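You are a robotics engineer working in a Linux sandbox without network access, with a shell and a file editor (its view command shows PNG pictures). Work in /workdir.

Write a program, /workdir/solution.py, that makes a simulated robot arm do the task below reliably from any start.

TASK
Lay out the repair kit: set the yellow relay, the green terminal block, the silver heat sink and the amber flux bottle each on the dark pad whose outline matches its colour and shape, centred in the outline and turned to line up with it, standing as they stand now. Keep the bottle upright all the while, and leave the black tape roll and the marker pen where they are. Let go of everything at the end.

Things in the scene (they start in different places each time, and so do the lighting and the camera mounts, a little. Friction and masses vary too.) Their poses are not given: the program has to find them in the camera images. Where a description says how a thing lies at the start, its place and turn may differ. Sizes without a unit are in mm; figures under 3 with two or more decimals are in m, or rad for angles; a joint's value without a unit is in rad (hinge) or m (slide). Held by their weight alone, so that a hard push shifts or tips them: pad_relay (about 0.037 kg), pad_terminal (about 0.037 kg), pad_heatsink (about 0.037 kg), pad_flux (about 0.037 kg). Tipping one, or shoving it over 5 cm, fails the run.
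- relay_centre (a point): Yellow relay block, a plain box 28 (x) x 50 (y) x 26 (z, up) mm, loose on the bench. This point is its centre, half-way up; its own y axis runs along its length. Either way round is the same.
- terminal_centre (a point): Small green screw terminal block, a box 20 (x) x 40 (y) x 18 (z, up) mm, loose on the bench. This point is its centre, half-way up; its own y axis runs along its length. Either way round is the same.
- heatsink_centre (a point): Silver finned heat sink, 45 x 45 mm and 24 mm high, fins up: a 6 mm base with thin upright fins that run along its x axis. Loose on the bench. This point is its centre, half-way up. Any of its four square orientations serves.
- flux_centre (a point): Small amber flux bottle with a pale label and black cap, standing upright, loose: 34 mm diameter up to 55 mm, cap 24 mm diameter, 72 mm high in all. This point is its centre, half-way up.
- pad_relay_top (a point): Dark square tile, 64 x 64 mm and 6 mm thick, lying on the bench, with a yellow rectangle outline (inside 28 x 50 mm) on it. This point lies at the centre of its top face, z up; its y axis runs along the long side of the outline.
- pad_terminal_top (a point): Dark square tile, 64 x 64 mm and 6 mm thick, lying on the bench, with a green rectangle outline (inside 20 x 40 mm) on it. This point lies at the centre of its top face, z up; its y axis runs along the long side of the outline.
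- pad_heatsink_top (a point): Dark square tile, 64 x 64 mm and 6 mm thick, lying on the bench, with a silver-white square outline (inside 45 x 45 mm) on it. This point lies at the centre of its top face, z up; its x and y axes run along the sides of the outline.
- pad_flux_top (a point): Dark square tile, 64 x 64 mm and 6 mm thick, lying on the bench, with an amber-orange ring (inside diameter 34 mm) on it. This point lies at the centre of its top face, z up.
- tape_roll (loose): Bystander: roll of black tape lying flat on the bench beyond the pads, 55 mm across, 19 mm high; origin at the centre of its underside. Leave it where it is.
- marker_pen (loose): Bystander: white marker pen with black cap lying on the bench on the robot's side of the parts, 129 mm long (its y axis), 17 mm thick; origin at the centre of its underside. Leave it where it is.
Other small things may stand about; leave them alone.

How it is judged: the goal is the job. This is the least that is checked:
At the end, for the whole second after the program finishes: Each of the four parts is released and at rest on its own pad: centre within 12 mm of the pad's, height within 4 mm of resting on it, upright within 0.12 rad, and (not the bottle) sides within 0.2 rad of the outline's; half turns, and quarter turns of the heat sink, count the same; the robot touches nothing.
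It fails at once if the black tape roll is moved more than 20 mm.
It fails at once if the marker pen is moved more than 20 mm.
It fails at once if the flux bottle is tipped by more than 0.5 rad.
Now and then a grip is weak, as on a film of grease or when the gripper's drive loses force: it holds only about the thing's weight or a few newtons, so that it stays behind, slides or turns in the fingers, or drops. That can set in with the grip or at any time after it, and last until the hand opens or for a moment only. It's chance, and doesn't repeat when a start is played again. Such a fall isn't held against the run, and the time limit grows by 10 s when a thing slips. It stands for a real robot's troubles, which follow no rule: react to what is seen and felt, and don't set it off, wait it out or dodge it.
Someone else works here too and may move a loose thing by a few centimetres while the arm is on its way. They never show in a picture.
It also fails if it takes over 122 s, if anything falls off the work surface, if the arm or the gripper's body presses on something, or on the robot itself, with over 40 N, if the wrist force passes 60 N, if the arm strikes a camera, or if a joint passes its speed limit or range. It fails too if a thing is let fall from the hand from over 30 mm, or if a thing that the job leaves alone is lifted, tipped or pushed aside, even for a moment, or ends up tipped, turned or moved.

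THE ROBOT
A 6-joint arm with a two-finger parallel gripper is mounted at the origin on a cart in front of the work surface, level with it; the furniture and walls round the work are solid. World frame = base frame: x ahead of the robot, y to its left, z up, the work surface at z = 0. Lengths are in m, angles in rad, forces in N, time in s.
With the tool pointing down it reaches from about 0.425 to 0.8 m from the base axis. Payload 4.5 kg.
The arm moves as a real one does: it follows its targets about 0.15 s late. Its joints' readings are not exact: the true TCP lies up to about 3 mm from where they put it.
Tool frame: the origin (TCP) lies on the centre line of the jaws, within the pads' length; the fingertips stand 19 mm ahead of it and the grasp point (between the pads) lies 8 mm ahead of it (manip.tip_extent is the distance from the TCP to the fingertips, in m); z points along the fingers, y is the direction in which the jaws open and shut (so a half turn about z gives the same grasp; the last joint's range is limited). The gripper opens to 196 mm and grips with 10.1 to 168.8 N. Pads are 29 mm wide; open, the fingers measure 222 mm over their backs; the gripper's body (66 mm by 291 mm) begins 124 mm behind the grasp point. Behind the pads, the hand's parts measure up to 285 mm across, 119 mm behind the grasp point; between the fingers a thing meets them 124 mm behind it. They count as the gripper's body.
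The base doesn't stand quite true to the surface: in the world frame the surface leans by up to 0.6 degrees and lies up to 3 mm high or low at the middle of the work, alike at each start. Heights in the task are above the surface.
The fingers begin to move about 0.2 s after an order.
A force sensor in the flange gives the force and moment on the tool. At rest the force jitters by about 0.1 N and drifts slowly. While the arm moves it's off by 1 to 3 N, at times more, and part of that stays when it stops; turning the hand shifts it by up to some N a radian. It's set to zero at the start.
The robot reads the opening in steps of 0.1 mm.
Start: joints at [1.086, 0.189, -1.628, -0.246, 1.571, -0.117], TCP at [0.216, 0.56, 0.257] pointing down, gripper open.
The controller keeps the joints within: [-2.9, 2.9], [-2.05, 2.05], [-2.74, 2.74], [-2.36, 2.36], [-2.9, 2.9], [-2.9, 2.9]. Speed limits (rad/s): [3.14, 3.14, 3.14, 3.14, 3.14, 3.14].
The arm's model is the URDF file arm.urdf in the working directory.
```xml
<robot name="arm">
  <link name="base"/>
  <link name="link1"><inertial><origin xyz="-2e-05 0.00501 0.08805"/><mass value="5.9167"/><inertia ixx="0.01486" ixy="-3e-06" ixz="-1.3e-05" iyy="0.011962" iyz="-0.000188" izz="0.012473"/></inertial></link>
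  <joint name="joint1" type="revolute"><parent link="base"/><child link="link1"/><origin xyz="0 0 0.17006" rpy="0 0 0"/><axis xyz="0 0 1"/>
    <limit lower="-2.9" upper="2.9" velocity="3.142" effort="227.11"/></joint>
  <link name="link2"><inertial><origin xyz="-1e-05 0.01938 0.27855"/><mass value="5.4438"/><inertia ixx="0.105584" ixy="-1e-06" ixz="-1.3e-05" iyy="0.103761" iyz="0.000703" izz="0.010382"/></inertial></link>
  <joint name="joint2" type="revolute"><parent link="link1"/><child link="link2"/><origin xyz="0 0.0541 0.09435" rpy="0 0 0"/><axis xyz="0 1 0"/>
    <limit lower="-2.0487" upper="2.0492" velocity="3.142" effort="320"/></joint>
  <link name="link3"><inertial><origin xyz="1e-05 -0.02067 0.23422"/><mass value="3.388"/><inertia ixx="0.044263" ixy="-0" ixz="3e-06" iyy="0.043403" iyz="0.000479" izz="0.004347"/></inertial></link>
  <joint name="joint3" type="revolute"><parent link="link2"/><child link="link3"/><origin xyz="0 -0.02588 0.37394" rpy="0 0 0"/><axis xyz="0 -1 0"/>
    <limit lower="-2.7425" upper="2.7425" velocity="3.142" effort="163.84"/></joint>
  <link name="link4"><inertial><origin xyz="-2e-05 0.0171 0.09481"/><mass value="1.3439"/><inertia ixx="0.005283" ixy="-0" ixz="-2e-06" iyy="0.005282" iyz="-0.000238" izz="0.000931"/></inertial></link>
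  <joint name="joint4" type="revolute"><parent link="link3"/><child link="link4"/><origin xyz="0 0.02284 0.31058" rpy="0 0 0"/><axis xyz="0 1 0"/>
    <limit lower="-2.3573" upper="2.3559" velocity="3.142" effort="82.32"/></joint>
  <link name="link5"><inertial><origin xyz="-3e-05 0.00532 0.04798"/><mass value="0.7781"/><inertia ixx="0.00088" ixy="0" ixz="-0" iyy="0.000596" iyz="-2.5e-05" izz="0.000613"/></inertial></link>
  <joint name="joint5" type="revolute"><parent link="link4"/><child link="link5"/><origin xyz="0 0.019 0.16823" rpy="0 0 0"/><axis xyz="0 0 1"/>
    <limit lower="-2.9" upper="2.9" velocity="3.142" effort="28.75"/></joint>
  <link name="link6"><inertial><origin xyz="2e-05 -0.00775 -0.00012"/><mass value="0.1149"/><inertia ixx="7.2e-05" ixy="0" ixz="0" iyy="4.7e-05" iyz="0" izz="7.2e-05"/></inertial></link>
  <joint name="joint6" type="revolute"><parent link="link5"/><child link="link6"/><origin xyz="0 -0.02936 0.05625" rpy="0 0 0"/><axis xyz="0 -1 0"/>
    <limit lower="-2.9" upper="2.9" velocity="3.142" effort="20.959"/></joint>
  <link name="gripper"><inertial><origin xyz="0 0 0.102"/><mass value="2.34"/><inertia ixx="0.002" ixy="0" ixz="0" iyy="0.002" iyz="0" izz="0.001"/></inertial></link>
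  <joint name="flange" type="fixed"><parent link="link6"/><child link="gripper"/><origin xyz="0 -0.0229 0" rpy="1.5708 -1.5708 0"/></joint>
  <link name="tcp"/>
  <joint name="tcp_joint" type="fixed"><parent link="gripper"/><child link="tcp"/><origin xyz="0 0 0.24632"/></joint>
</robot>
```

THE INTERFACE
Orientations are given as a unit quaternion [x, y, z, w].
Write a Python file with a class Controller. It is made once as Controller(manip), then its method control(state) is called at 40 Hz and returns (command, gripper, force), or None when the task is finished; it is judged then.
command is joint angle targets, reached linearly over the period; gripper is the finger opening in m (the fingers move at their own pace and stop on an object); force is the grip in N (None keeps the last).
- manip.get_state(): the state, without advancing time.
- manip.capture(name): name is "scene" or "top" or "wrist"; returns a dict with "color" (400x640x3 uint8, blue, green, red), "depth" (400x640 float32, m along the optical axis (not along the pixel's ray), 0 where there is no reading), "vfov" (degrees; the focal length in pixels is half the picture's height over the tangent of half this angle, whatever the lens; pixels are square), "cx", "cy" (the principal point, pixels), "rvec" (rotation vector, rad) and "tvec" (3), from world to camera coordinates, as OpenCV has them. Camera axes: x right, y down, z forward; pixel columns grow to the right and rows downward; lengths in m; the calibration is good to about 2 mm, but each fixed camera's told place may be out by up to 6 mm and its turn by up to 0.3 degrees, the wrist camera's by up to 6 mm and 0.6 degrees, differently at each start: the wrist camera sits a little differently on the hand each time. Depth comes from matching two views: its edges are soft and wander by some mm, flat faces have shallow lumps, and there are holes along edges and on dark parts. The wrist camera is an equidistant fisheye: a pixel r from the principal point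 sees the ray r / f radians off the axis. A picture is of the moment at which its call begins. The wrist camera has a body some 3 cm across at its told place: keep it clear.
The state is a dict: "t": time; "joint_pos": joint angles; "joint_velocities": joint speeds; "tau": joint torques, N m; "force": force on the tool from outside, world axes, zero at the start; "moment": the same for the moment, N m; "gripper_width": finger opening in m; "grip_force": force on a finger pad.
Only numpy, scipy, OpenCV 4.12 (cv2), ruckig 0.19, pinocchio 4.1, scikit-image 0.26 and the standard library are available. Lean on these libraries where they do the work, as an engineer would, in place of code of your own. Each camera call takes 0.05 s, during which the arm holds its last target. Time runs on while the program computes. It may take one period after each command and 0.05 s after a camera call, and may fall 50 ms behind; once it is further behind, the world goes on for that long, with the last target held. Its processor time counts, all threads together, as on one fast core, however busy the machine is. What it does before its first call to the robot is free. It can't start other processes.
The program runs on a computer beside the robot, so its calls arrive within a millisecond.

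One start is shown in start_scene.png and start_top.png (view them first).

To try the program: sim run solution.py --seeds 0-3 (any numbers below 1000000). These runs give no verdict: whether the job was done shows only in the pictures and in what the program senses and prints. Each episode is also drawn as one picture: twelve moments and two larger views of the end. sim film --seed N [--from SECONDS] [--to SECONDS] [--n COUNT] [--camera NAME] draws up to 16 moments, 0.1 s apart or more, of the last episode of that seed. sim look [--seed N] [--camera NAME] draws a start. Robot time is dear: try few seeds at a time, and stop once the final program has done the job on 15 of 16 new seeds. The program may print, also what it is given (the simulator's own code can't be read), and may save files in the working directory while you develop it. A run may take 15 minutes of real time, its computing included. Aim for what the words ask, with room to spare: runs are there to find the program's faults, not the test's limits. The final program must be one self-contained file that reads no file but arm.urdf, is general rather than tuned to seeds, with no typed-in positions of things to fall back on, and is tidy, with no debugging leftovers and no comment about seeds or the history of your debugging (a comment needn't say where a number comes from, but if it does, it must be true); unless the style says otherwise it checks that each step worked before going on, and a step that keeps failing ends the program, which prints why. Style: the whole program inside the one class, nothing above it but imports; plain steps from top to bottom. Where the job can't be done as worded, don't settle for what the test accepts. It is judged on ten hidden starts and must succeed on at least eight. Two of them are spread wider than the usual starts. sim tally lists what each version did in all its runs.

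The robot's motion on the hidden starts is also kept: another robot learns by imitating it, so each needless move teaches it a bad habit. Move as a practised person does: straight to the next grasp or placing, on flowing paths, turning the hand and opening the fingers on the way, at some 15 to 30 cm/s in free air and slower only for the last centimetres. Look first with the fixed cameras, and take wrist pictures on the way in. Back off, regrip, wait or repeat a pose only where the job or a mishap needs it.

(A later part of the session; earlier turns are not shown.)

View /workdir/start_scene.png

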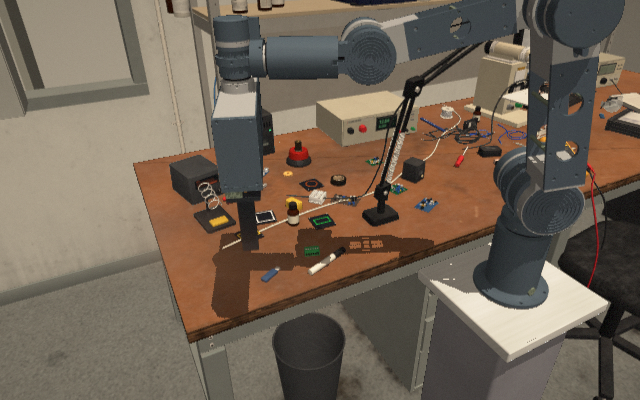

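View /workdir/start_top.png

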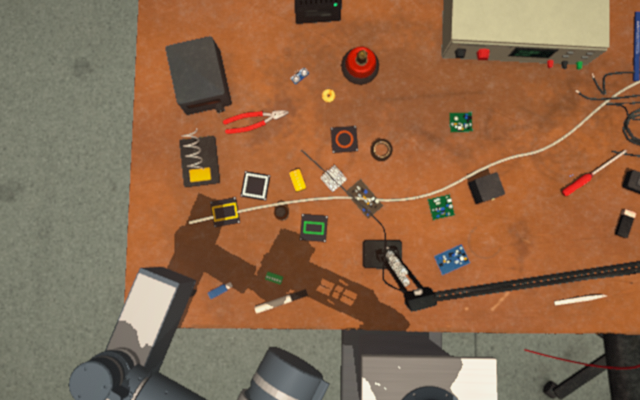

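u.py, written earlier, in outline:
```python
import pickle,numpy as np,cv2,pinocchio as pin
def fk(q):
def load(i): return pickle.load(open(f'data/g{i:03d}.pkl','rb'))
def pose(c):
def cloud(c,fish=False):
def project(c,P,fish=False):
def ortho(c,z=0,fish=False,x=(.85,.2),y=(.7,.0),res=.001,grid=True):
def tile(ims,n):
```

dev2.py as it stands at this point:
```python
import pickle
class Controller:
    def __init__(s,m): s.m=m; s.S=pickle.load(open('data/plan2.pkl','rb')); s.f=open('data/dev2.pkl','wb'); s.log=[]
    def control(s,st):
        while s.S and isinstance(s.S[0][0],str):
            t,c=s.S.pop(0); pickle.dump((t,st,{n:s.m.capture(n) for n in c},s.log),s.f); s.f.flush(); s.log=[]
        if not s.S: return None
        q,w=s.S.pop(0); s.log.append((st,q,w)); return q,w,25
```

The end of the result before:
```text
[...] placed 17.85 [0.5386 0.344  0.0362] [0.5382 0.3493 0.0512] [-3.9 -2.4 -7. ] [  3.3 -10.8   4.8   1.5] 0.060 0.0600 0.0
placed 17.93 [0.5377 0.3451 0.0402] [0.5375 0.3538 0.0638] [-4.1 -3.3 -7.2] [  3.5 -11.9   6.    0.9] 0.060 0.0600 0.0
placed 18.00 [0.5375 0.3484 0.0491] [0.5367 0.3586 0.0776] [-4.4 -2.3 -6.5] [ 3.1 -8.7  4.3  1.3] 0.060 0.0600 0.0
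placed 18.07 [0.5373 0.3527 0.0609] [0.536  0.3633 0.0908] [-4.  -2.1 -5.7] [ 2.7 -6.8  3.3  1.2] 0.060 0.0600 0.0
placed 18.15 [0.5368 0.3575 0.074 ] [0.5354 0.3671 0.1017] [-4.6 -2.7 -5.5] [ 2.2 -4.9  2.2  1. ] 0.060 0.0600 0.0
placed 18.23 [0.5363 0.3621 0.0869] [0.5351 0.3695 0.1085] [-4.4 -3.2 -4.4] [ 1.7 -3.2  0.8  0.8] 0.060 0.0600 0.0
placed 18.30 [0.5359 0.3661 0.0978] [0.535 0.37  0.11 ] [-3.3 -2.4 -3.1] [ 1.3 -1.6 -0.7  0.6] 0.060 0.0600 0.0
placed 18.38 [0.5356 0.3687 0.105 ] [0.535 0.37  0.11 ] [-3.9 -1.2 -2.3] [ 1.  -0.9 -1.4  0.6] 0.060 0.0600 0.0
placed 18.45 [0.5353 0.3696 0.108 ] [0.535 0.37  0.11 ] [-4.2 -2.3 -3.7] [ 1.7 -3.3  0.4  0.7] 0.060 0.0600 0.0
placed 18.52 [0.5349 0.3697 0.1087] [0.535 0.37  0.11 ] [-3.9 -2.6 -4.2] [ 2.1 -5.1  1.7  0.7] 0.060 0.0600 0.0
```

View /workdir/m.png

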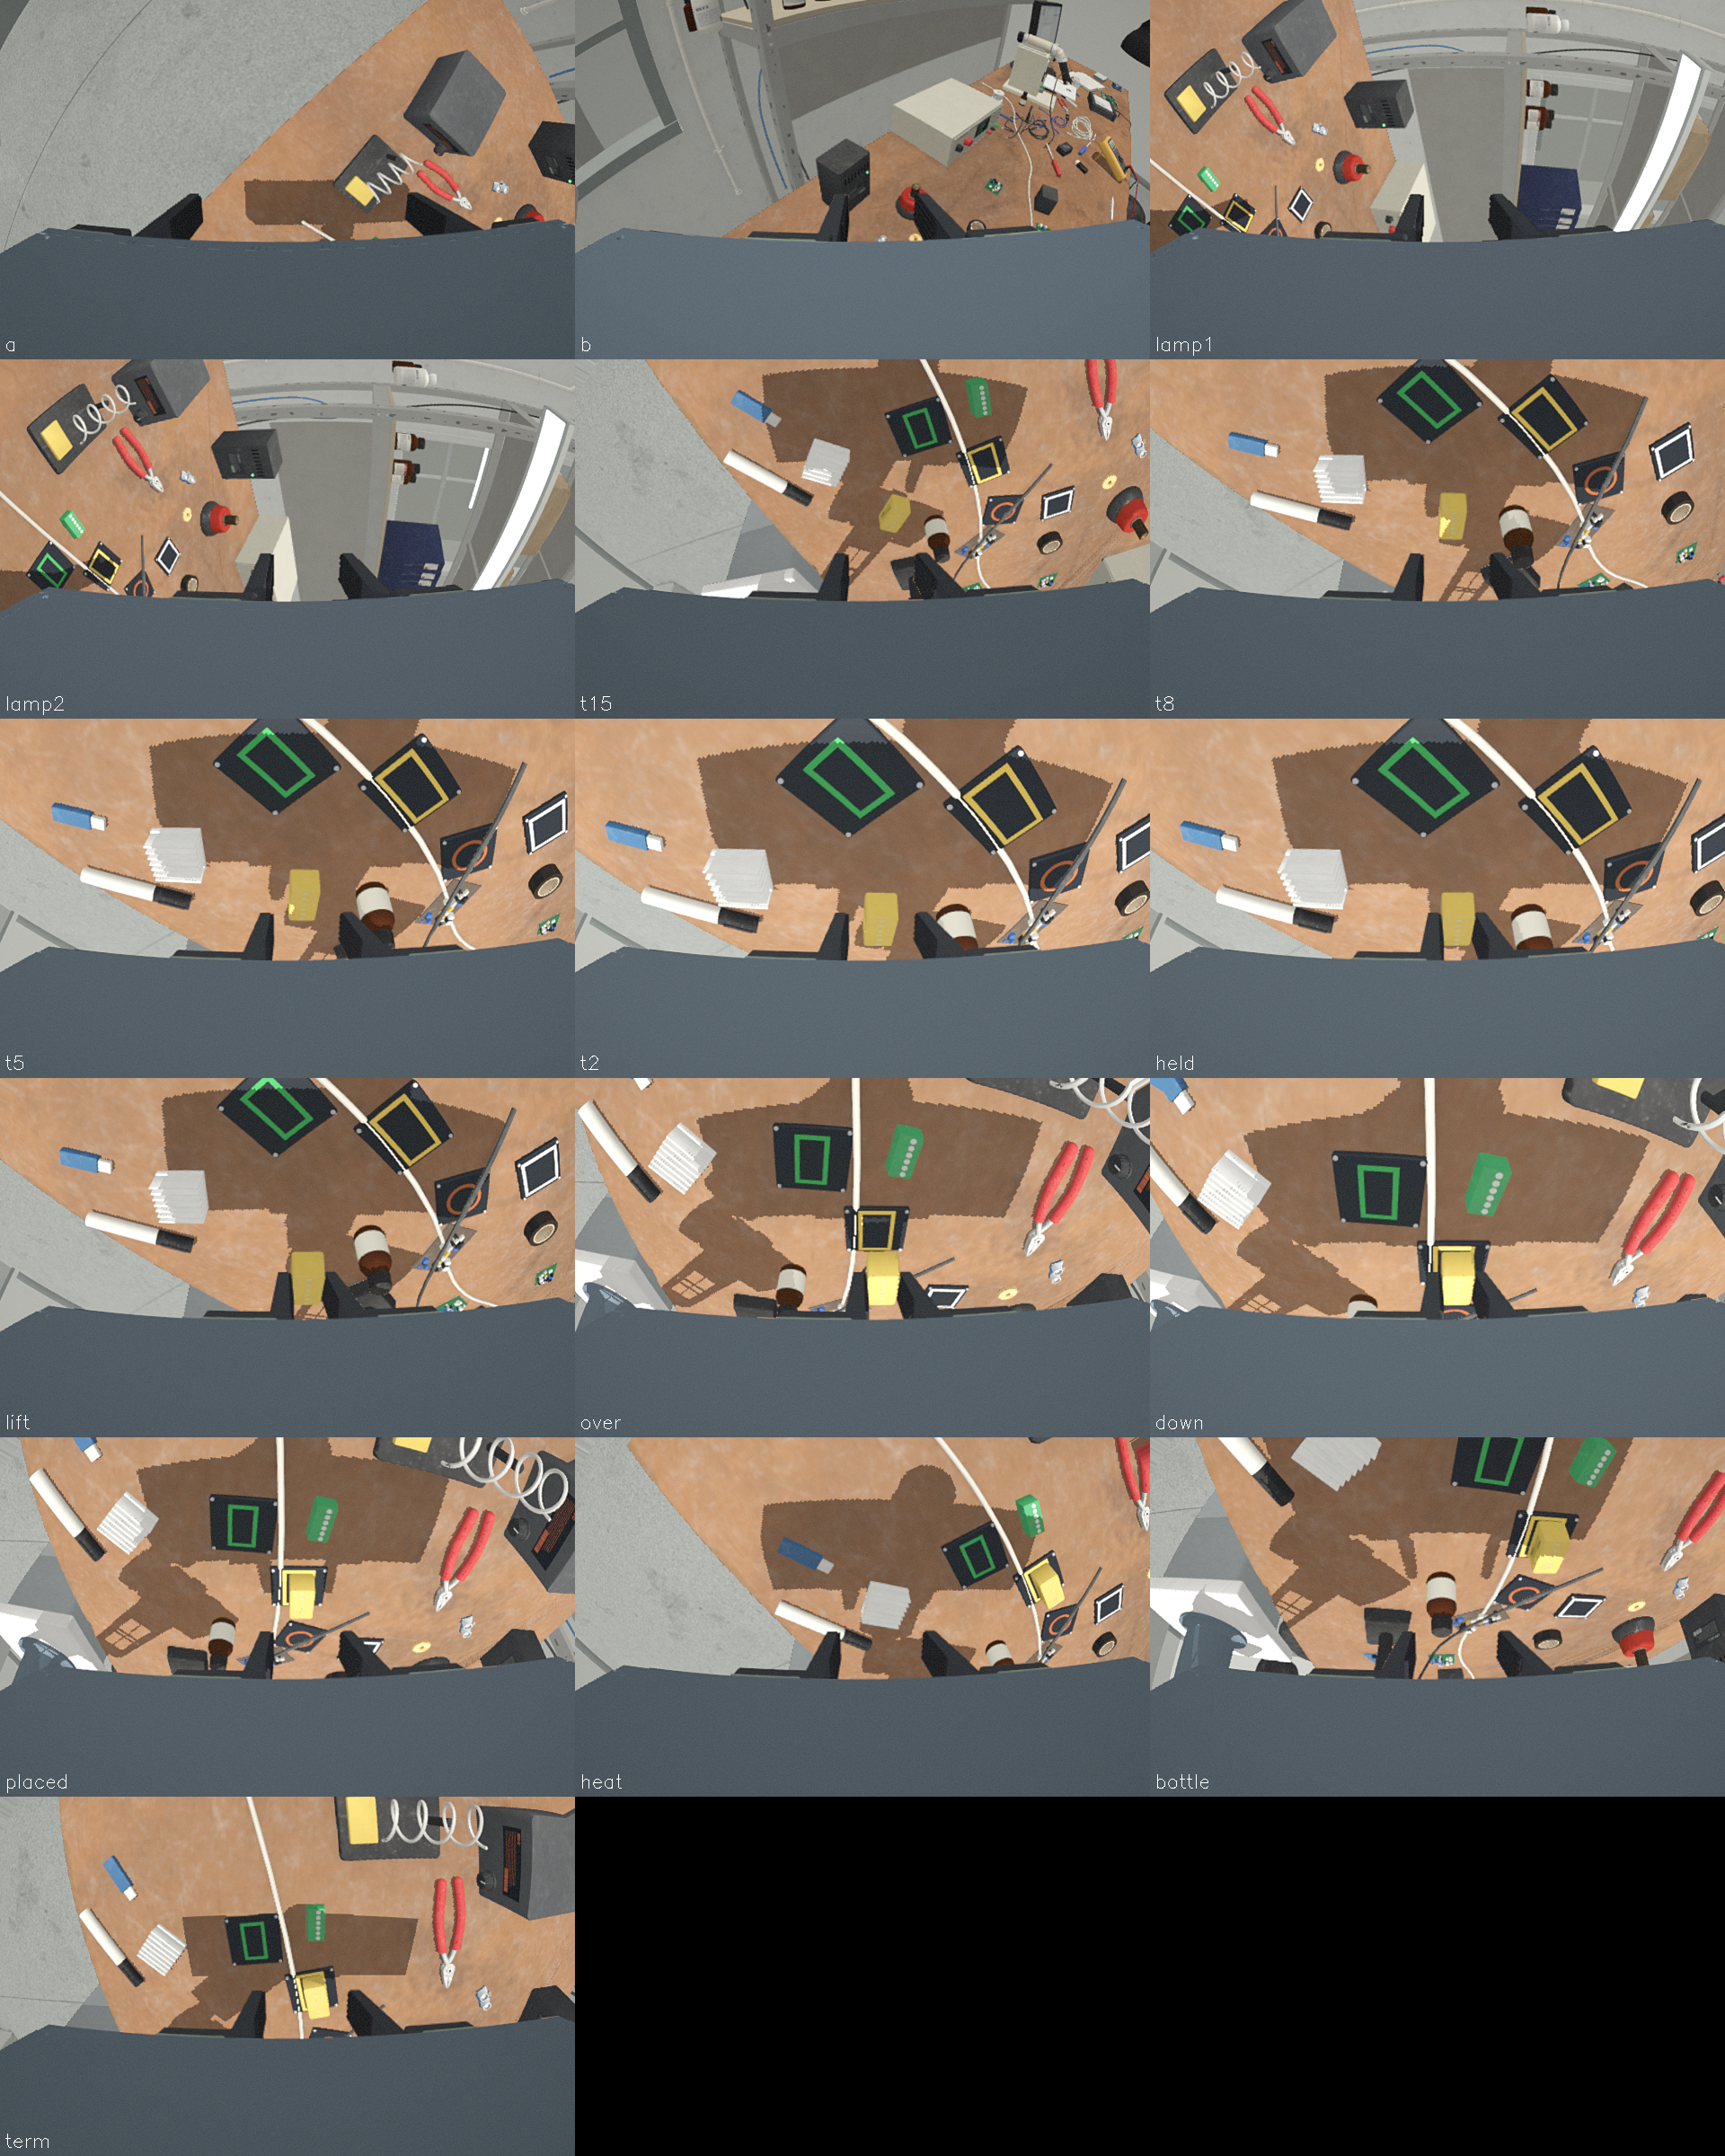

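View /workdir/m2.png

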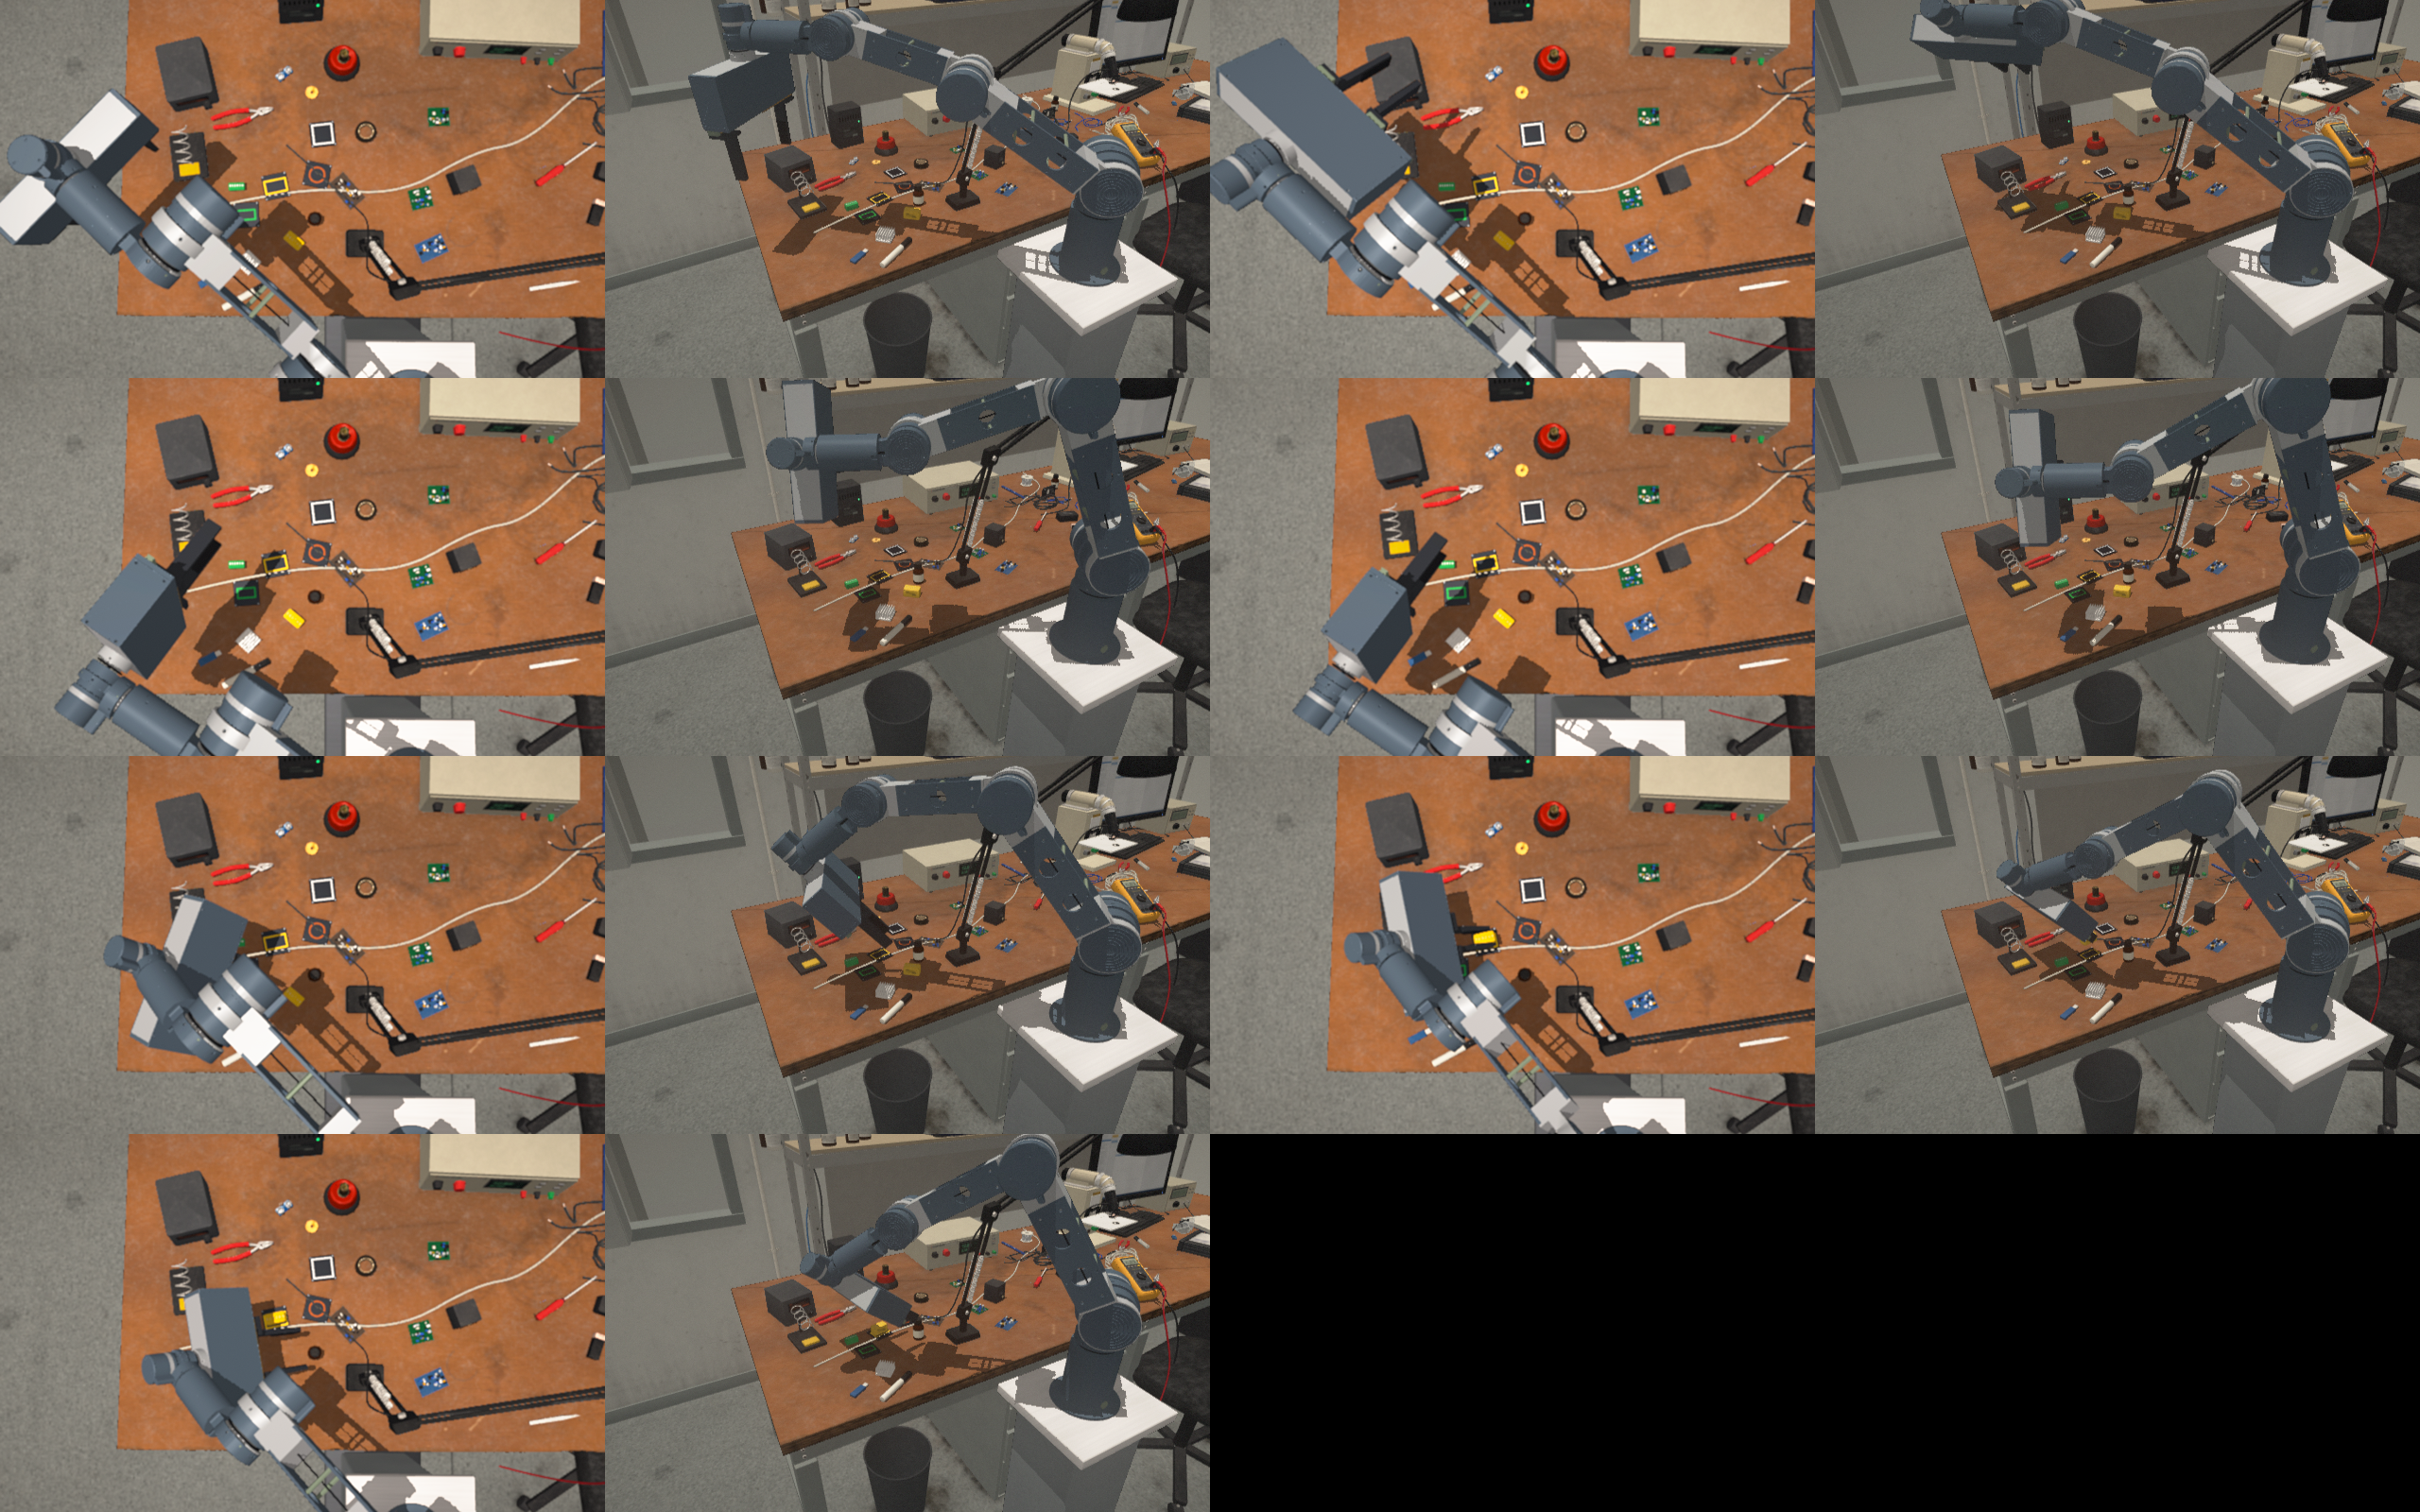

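```bash
cd /workdir; python3 - <<'E'
from u import *
D=stream('data/dev2.pkl')
L={j:[] for j in (2,3,4,5,0)};lamp=[]
for t,s,c,l in D:
  T=fk(s['joint_pos'])
  for n in c:
    z=c[n]['depth'];ok=(z>0)&(cv2.dilate(z,np.ones((3,3)))-cv2.erode(z,np.ones((3,3)))<.025)
    P=cloud(c[n],n=='wrist')[ok]
    for j in L:
      if n=='wrist' and j: continue
      if j==0 and t in('a','held','lift','over','down','heat','bottle','term'): continue
      M=data.oMi[j].homogeneous if j else T
      Q=(P[P[:,2]>.06]-M[:3,3])@M[:3,:3];L[j].append(np.c_[Q,np.full(len(Q),['top','scene','wrist'].index(n))])
def plot(Q,a,b,ra,rb,name):
  k=2000;w=int((ra[1]-ra[0])*k);h=int((rb[1]-rb[0])*k);im=np.full((h,w,3),255,'u1')
  for t in np.arange(-.5,1,.02):
    cv2.line(im,(int((t-ra[0])*k),0),(int((t-ra[0])*k),h),(210,210,210));cv2.line(im,(0,int((rb[1]-t)*k)),(w,int((rb[1]-t)*k)),(210,210,210))
    cv2.putText(im,f'{t*1000:.0f}',(int((t-ra[0])*k),10),0,.35,(255,0,0));cv2.putText(im,f'{t*1000:.0f}',(0,int((rb[1]-t)*k)),0,.35,(255,0,0))
  u=((Q[:,a]-ra[0])*k).astype(int);v=((rb[1]-Q[:,b])*k).astype(int);m=(u>=0)&(u<w)&(v>=0)&(v<h);im[v[m],u[m]]=np.array([(0,0,0),(0,0,255),(0,160,0)])[Q[m,3].astype(int)]
  cv2.putText(im,name,(40,40),0,.7,(0,120,0));return im
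rows=[]
for j,zr in ((2,(-.06,.44)),(3,(-.1,.4)),(4,(-.1,.4)),(0,(-.42,.08))):
  Q=np.vstack(L[j]);Q=Q[(abs(Q[:,0])<.09)&(abs(Q[:,1])<.17)]
  rows.append(np.vstack([plot(Q,2,1,zr,(-.16,.16),f'{j} z-y'),plot(Q,2,0,zr,(-.08,.08),f'{j} z-x')]))
cv2.imwrite('m.png',tile(rows,2))
E
```

View /workdir/m.png

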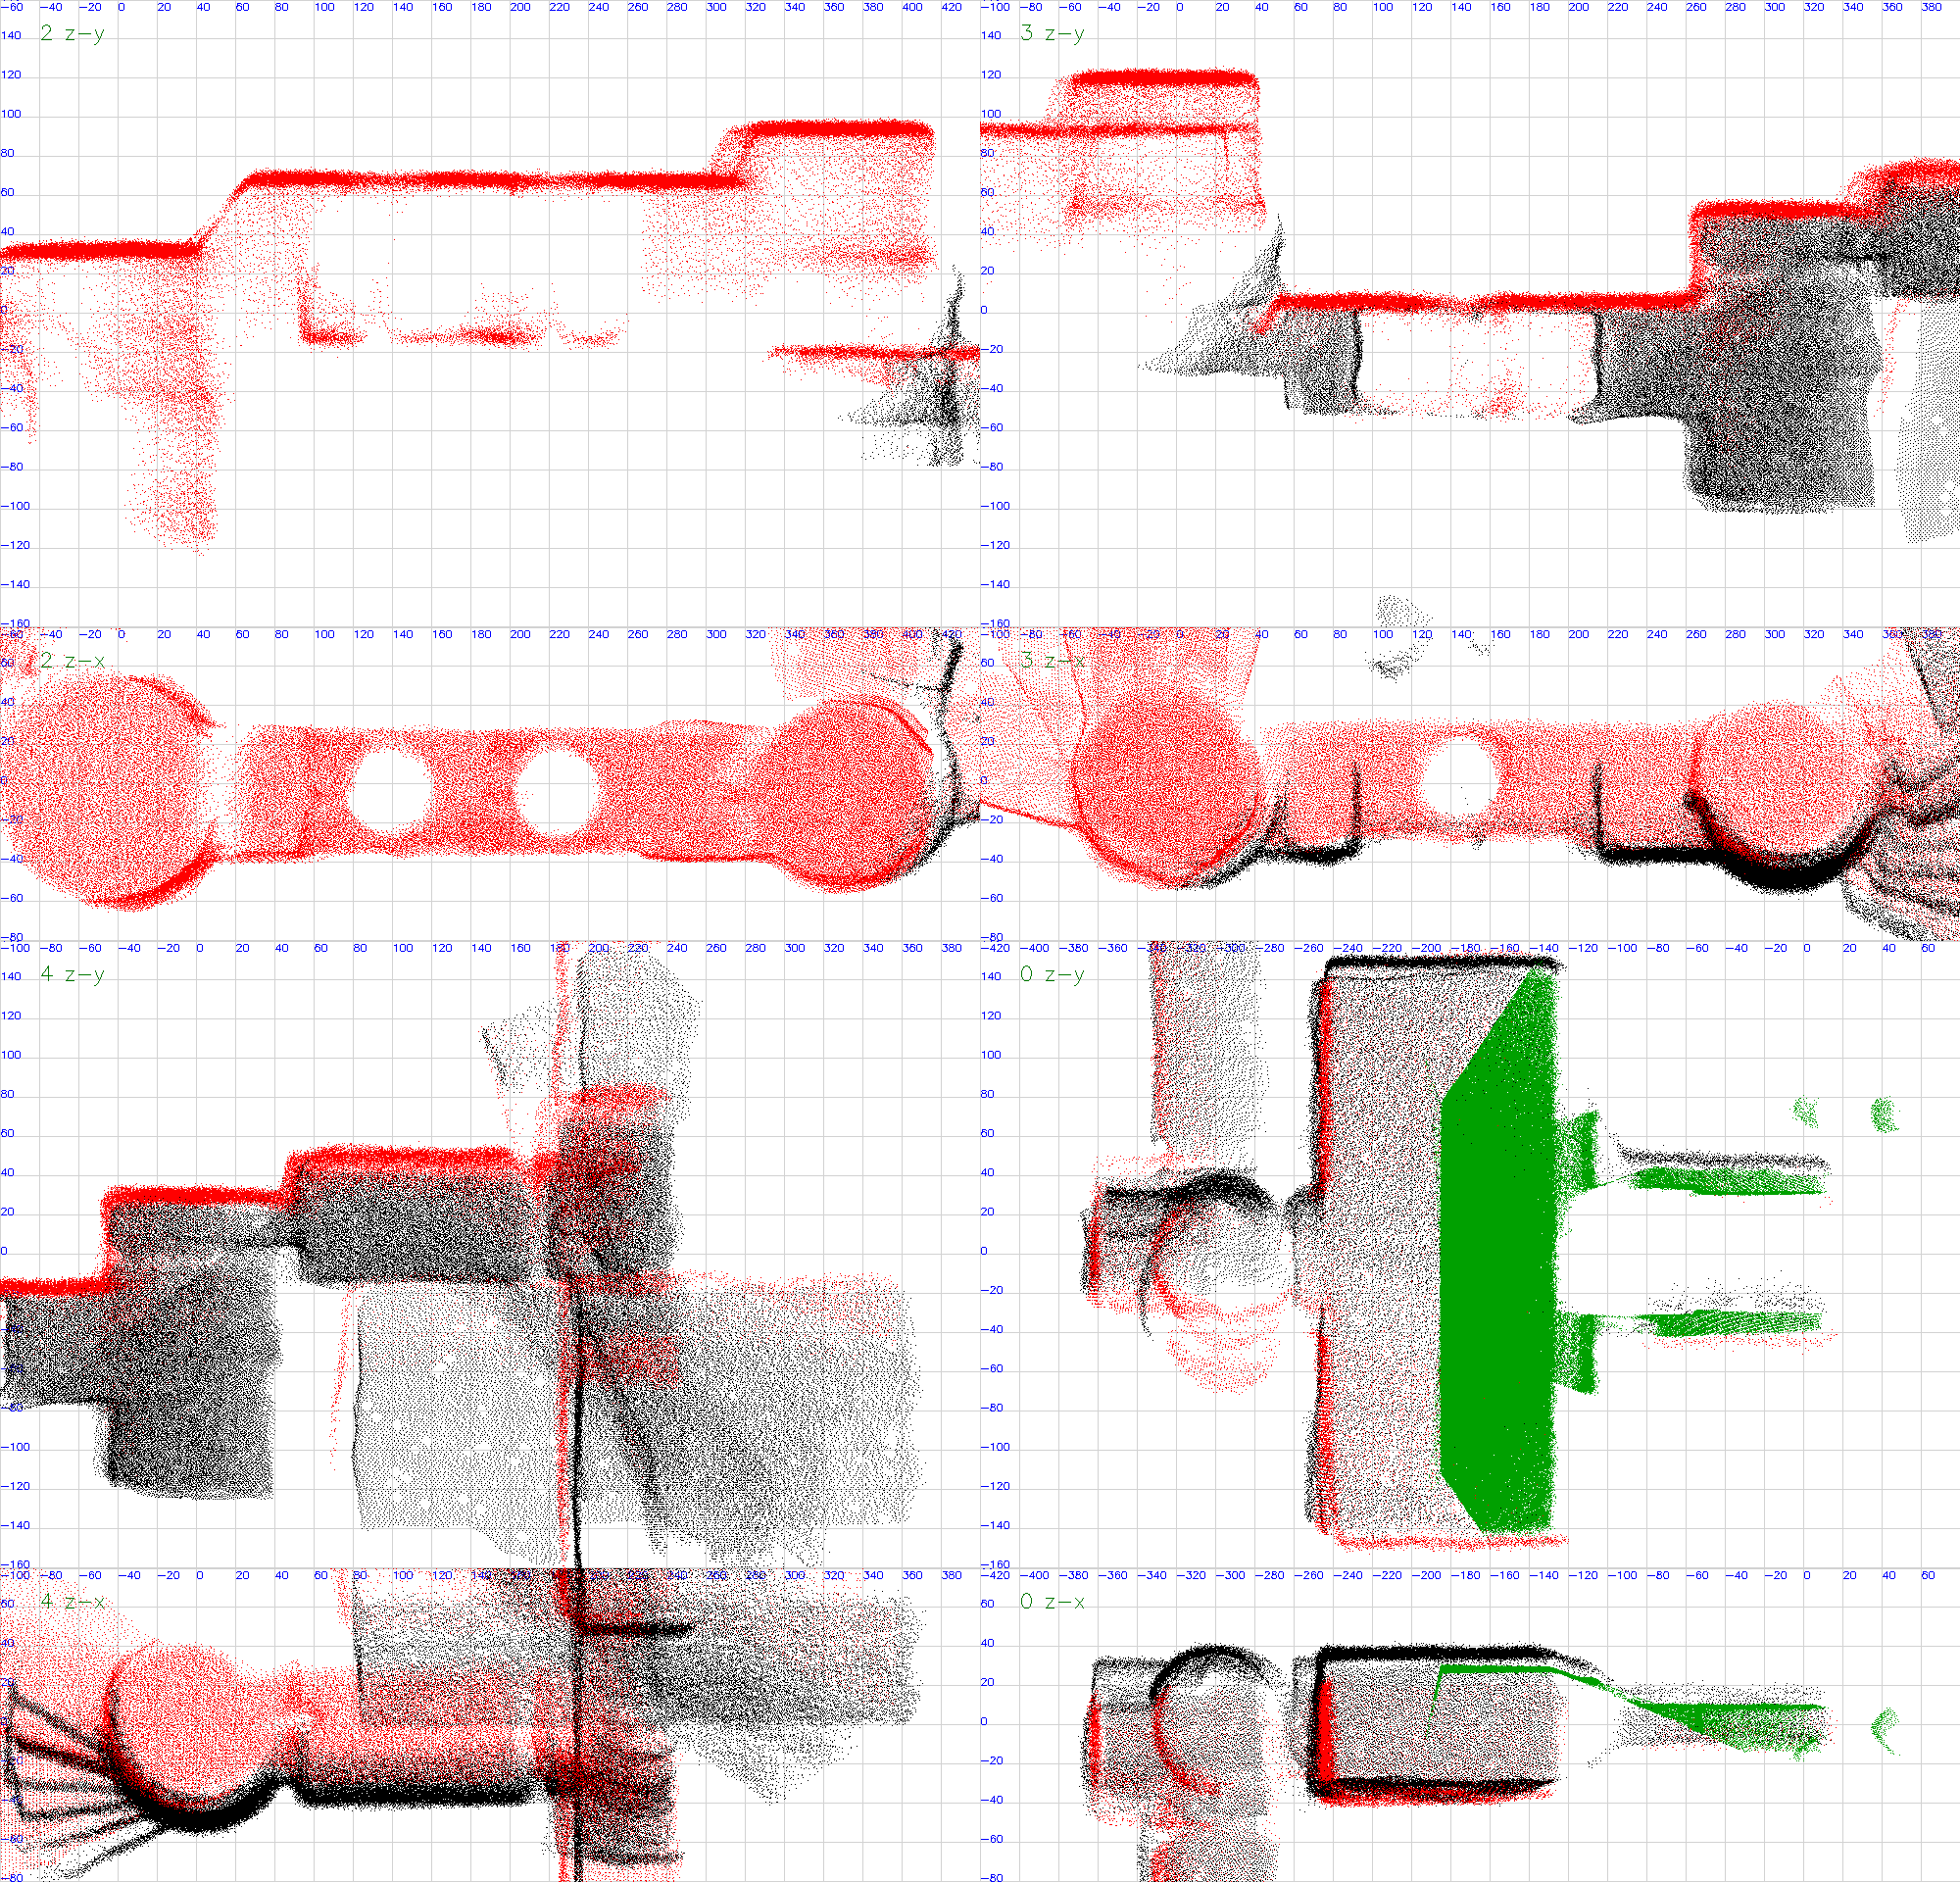

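```bash
cd /workdir; cat >> u.py <<'E'
def plot(Q,a,b,ra,rb,name,k=2000,step=.02):
  w=int(round((ra[1]-ra[0])*k));h=int(round((rb[1]-rb[0])*k));im=np.full((h,w,3),255,'u1')
  for t in np.arange(-.5,1,step):
    cv2.line(im,(int((t-ra[0])*k),0),(int((t-ra[0])*k),h),(210,210,210));cv2.line(im,(0,int((rb[1]-t)*k)),(w,int((rb[1]-t)*k)),(210,210,210))
    cv2.putText(im,f'{t*1000:.0f}',(int((t-ra[0])*k),10),0,.35,(255,0,0));cv2.putText(im,f'{t*1000:.0f}',(0,int((rb[1]-t)*k)),0,.35,(255,0,0))
  u=((Q[:,a]-ra[0])*k).astype(int);v=((rb[1]-Q[:,b])*k).astype(int);m=(u>=0)&(u<w-1)&(v>=0)&(v<h-1)
  for du in(0,1):
    for dv in (0,1): im[v[m]+dv,u[m]+du]=np.array([(0,0,0),(0,0,255),(0,160,0)])[Q[m,3].astype(int)] if Q.shape[1]>3 else 0
  cv2.putText(im,name,(40,40),0,.7,(0,120,0));return im
E
python3 - <<'E'
from u import *
rows=[]
for seeds,thr in (([0],9),([5],9),(range(32),.02)):
  pts=[]
  for i in seeds:
    d=load(i)
    for k,n in enumerate(('top','scene')):
      z=d[n]['depth'];zz=np.where(z>0,z,9).astype('f4');ok=(z>0)&((z-cv2.erode(zz,np.ones((3,3)))<thr) if thr>1 else (cv2.dilate(z,np.ones((3,3)))-cv2.erode(z,np.ones((3,3)))<thr))
      P=cloud(d[n])[ok];P=P[(P[:,0]>.24)&(P[:,0]<.46)&(P[:,1]<.2)&(P[:,1]>-.02)];pts.append(np.c_[P,np.full(len(P),k)])
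  Q=np.vstack(pts)[::-1]
  rows.append(np.hstack([plot(Q,0,2,(.24,.46),(.2,.5),'xz'),plot(Q,1,2,(-.02,.2),(.2,.5),'yz'),plot(Q[Q[:,2]>.38],0,1,(.24,.46),(-.1,.2),'xy>.38'),cv2.resize(d['top']['color'][230:350,370:458],(440,600),interpolation=cv2.INTER_CUBIC)]))
cv2.imwrite('m.png',np.vstack(rows))
from scipy.spatial import cKDTree
for i in range(32):
    d=load(i);o=[]
    for n in('top','scene'):
      P=cloud(d[n])[d[n]['depth']>0];E=P[(P[:,0]>.27)&(P[:,0]<.36)&(P[:,1]<.15)&(P[:,1]>.06)&(P[:,2]>.415)&(P[:,2]<.47)]
      o+=[len(E),np.percentile(E,98,axis=0),np.percentile(E[:,0],2).round(4)]
    P=cloud(d['top']);E=P[(P[...,0]>.27)&(P[...,0]<.7)&(P[...,1]>.1)&(P[...,1]<.5)&(d['top']['depth']>0)]
    print(i,*o,np.median(E[:,2]).round(4))
E
```

View /workdir/m.png

```text
0 447 [0.3336 0.1205 0.4471] 0.3064 79 [0.3246 0.111  0.4312] 0.3001 0.0065
1 389 [0.3275 0.1233 0.4364] 0.3023 72 [0.3424 0.1199 0.4313] 0.3071 -0.0062
2 361 [0.3373 0.1184 0.446 ] 0.3105 110 [0.3343 0.1238 0.4321] 0.2943 0.0043
3 405 [0.331  0.1156 0.4456] 0.3043 146 [0.3421 0.1239 0.4402] 0.3003 0.0023
4 322 [0.3246 0.1205 0.4381] 0.3009 146 [0.3373 0.1236 0.4395] 0.3 -0.0034
5 335 [0.3273 0.119  0.4353] 0.3048 140 [0.3441 0.1216 0.438 ] 0.3056 -0.0086
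6 439 [0.3317 0.1163 0.4456] 0.3047 147 [0.3421 0.1229 0.442 ] 0.302 0.003
7 438 [0.3307 0.1195 0.4422] 0.3039 98 [0.3405 0.1173 0.4305] 0.2985 0.0023
8 444 [0.3309 0.1166 0.4495] 0.3021 157 [0.3477 0.1221 0.4397] 0.3018 0.0077
9 389 [0.335  0.1217 0.4415] 0.3108 126 [0.3403 0.1264 0.4469] 0.2967 -0.0016
10 371 [0.3303 0.1195 0.439 ] 0.3064 95 [0.3363 0.1221 0.4362] 0.2967 0.0008
11 486 [0.3259 0.119  0.4453] 0.2978 133 [0.3384 0.1215 0.4383] 0.3003 0.0038
12 375 [0.3279 0.1215 0.4414] 0.3048 131 [0.3446 0.121  0.4394] 0.2965 0.0018
13 392 [0.3331 0.1197 0.441 ] 0.3073 163 [0.3381 0.1234 0.4421] 0.2955 -0.001
14 476 [0.3278 0.1265 0.4456] 0.3058 142 [0.3338 0.122  0.4342] 0.3052 0.0052
15 520 [0.3322 0.1206 0.446 ] 0.3053 114 [0.3378 0.1185 0.4347] 0.2935 0.0071
16 413 [0.3263 0.1169 0.4435] 0.2996 101 [0.3431 0.1184 0.4292] 0.3033 0.001
17 416 [0.3241 0.1207 0.4401] 0.2996 146 [0.3471 0.1272 0.4353] 0.3063 -0.0026
18 382 [0.3313 0.1221 0.4366] 0.3075 120 [0.3332 0.1138 0.4323] 0.2998 -0.0044
19 359 [0.3344 0.1239 0.4404] 0.3094 113 [0.3309 0.1198 0.4336] 0.2974 -0.0008
20 419 [0.3293 0.1129 0.4496] 0.302 171 [0.3318 0.1157 0.4411] 0.2979 0.0079
21 363 [0.3336 0.1212 0.4418] 0.3075 175 [0.3406 0.1181 0.4433] 0.2985 -0.0018
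22 426 [0.3302 0.1156 0.4472] 0.3036 104 [0.3294 0.1224 0.4307] 0.29 0.007
23 329 [0.329  0.1141 0.4416] 0.3057 113 [0.3366 0.118  0.4365] 0.2976 -0.0007
24 417 [0.3282 0.129  0.4421] 0.3005 98 [0.344  0.1219 0.4358] 0.3025 0.0014
25 404 [0.3273 0.118  0.441 ] 0.3044 92 [0.3242 0.1101 0.4287] 0.2929 -0.0007
26 383 [0.3232 0.1214 0.4368] 0.2989 98 [0.344  0.1272 0.4294] 0.2982 -0.0067
27 332 [0.3332 0.1172 0.444 ] 0.3075 112 [0.3381 0.1194 0.4313] 0.3023 0.0001
28 400 [0.3302 0.1245 0.4397] 0.305 68 [0.3375 0.1225 0.4583] 0.302 -0.0015
29 344 [0.3286 0.1159 0.4373] 0.3048 126 [0.3333 0.1193 0.4411] 0.2994 -0.007
30 382 [0.3255 0.1143 0.4381] 0.3013 151 [0.3355 0.1194 0.4387] 0.3052 -0.0028
31 384 [0.335  0.1206 0.4419] 0.31 152 [0.3439 0.1201 0.4389] 0.3027 -0.0004
```

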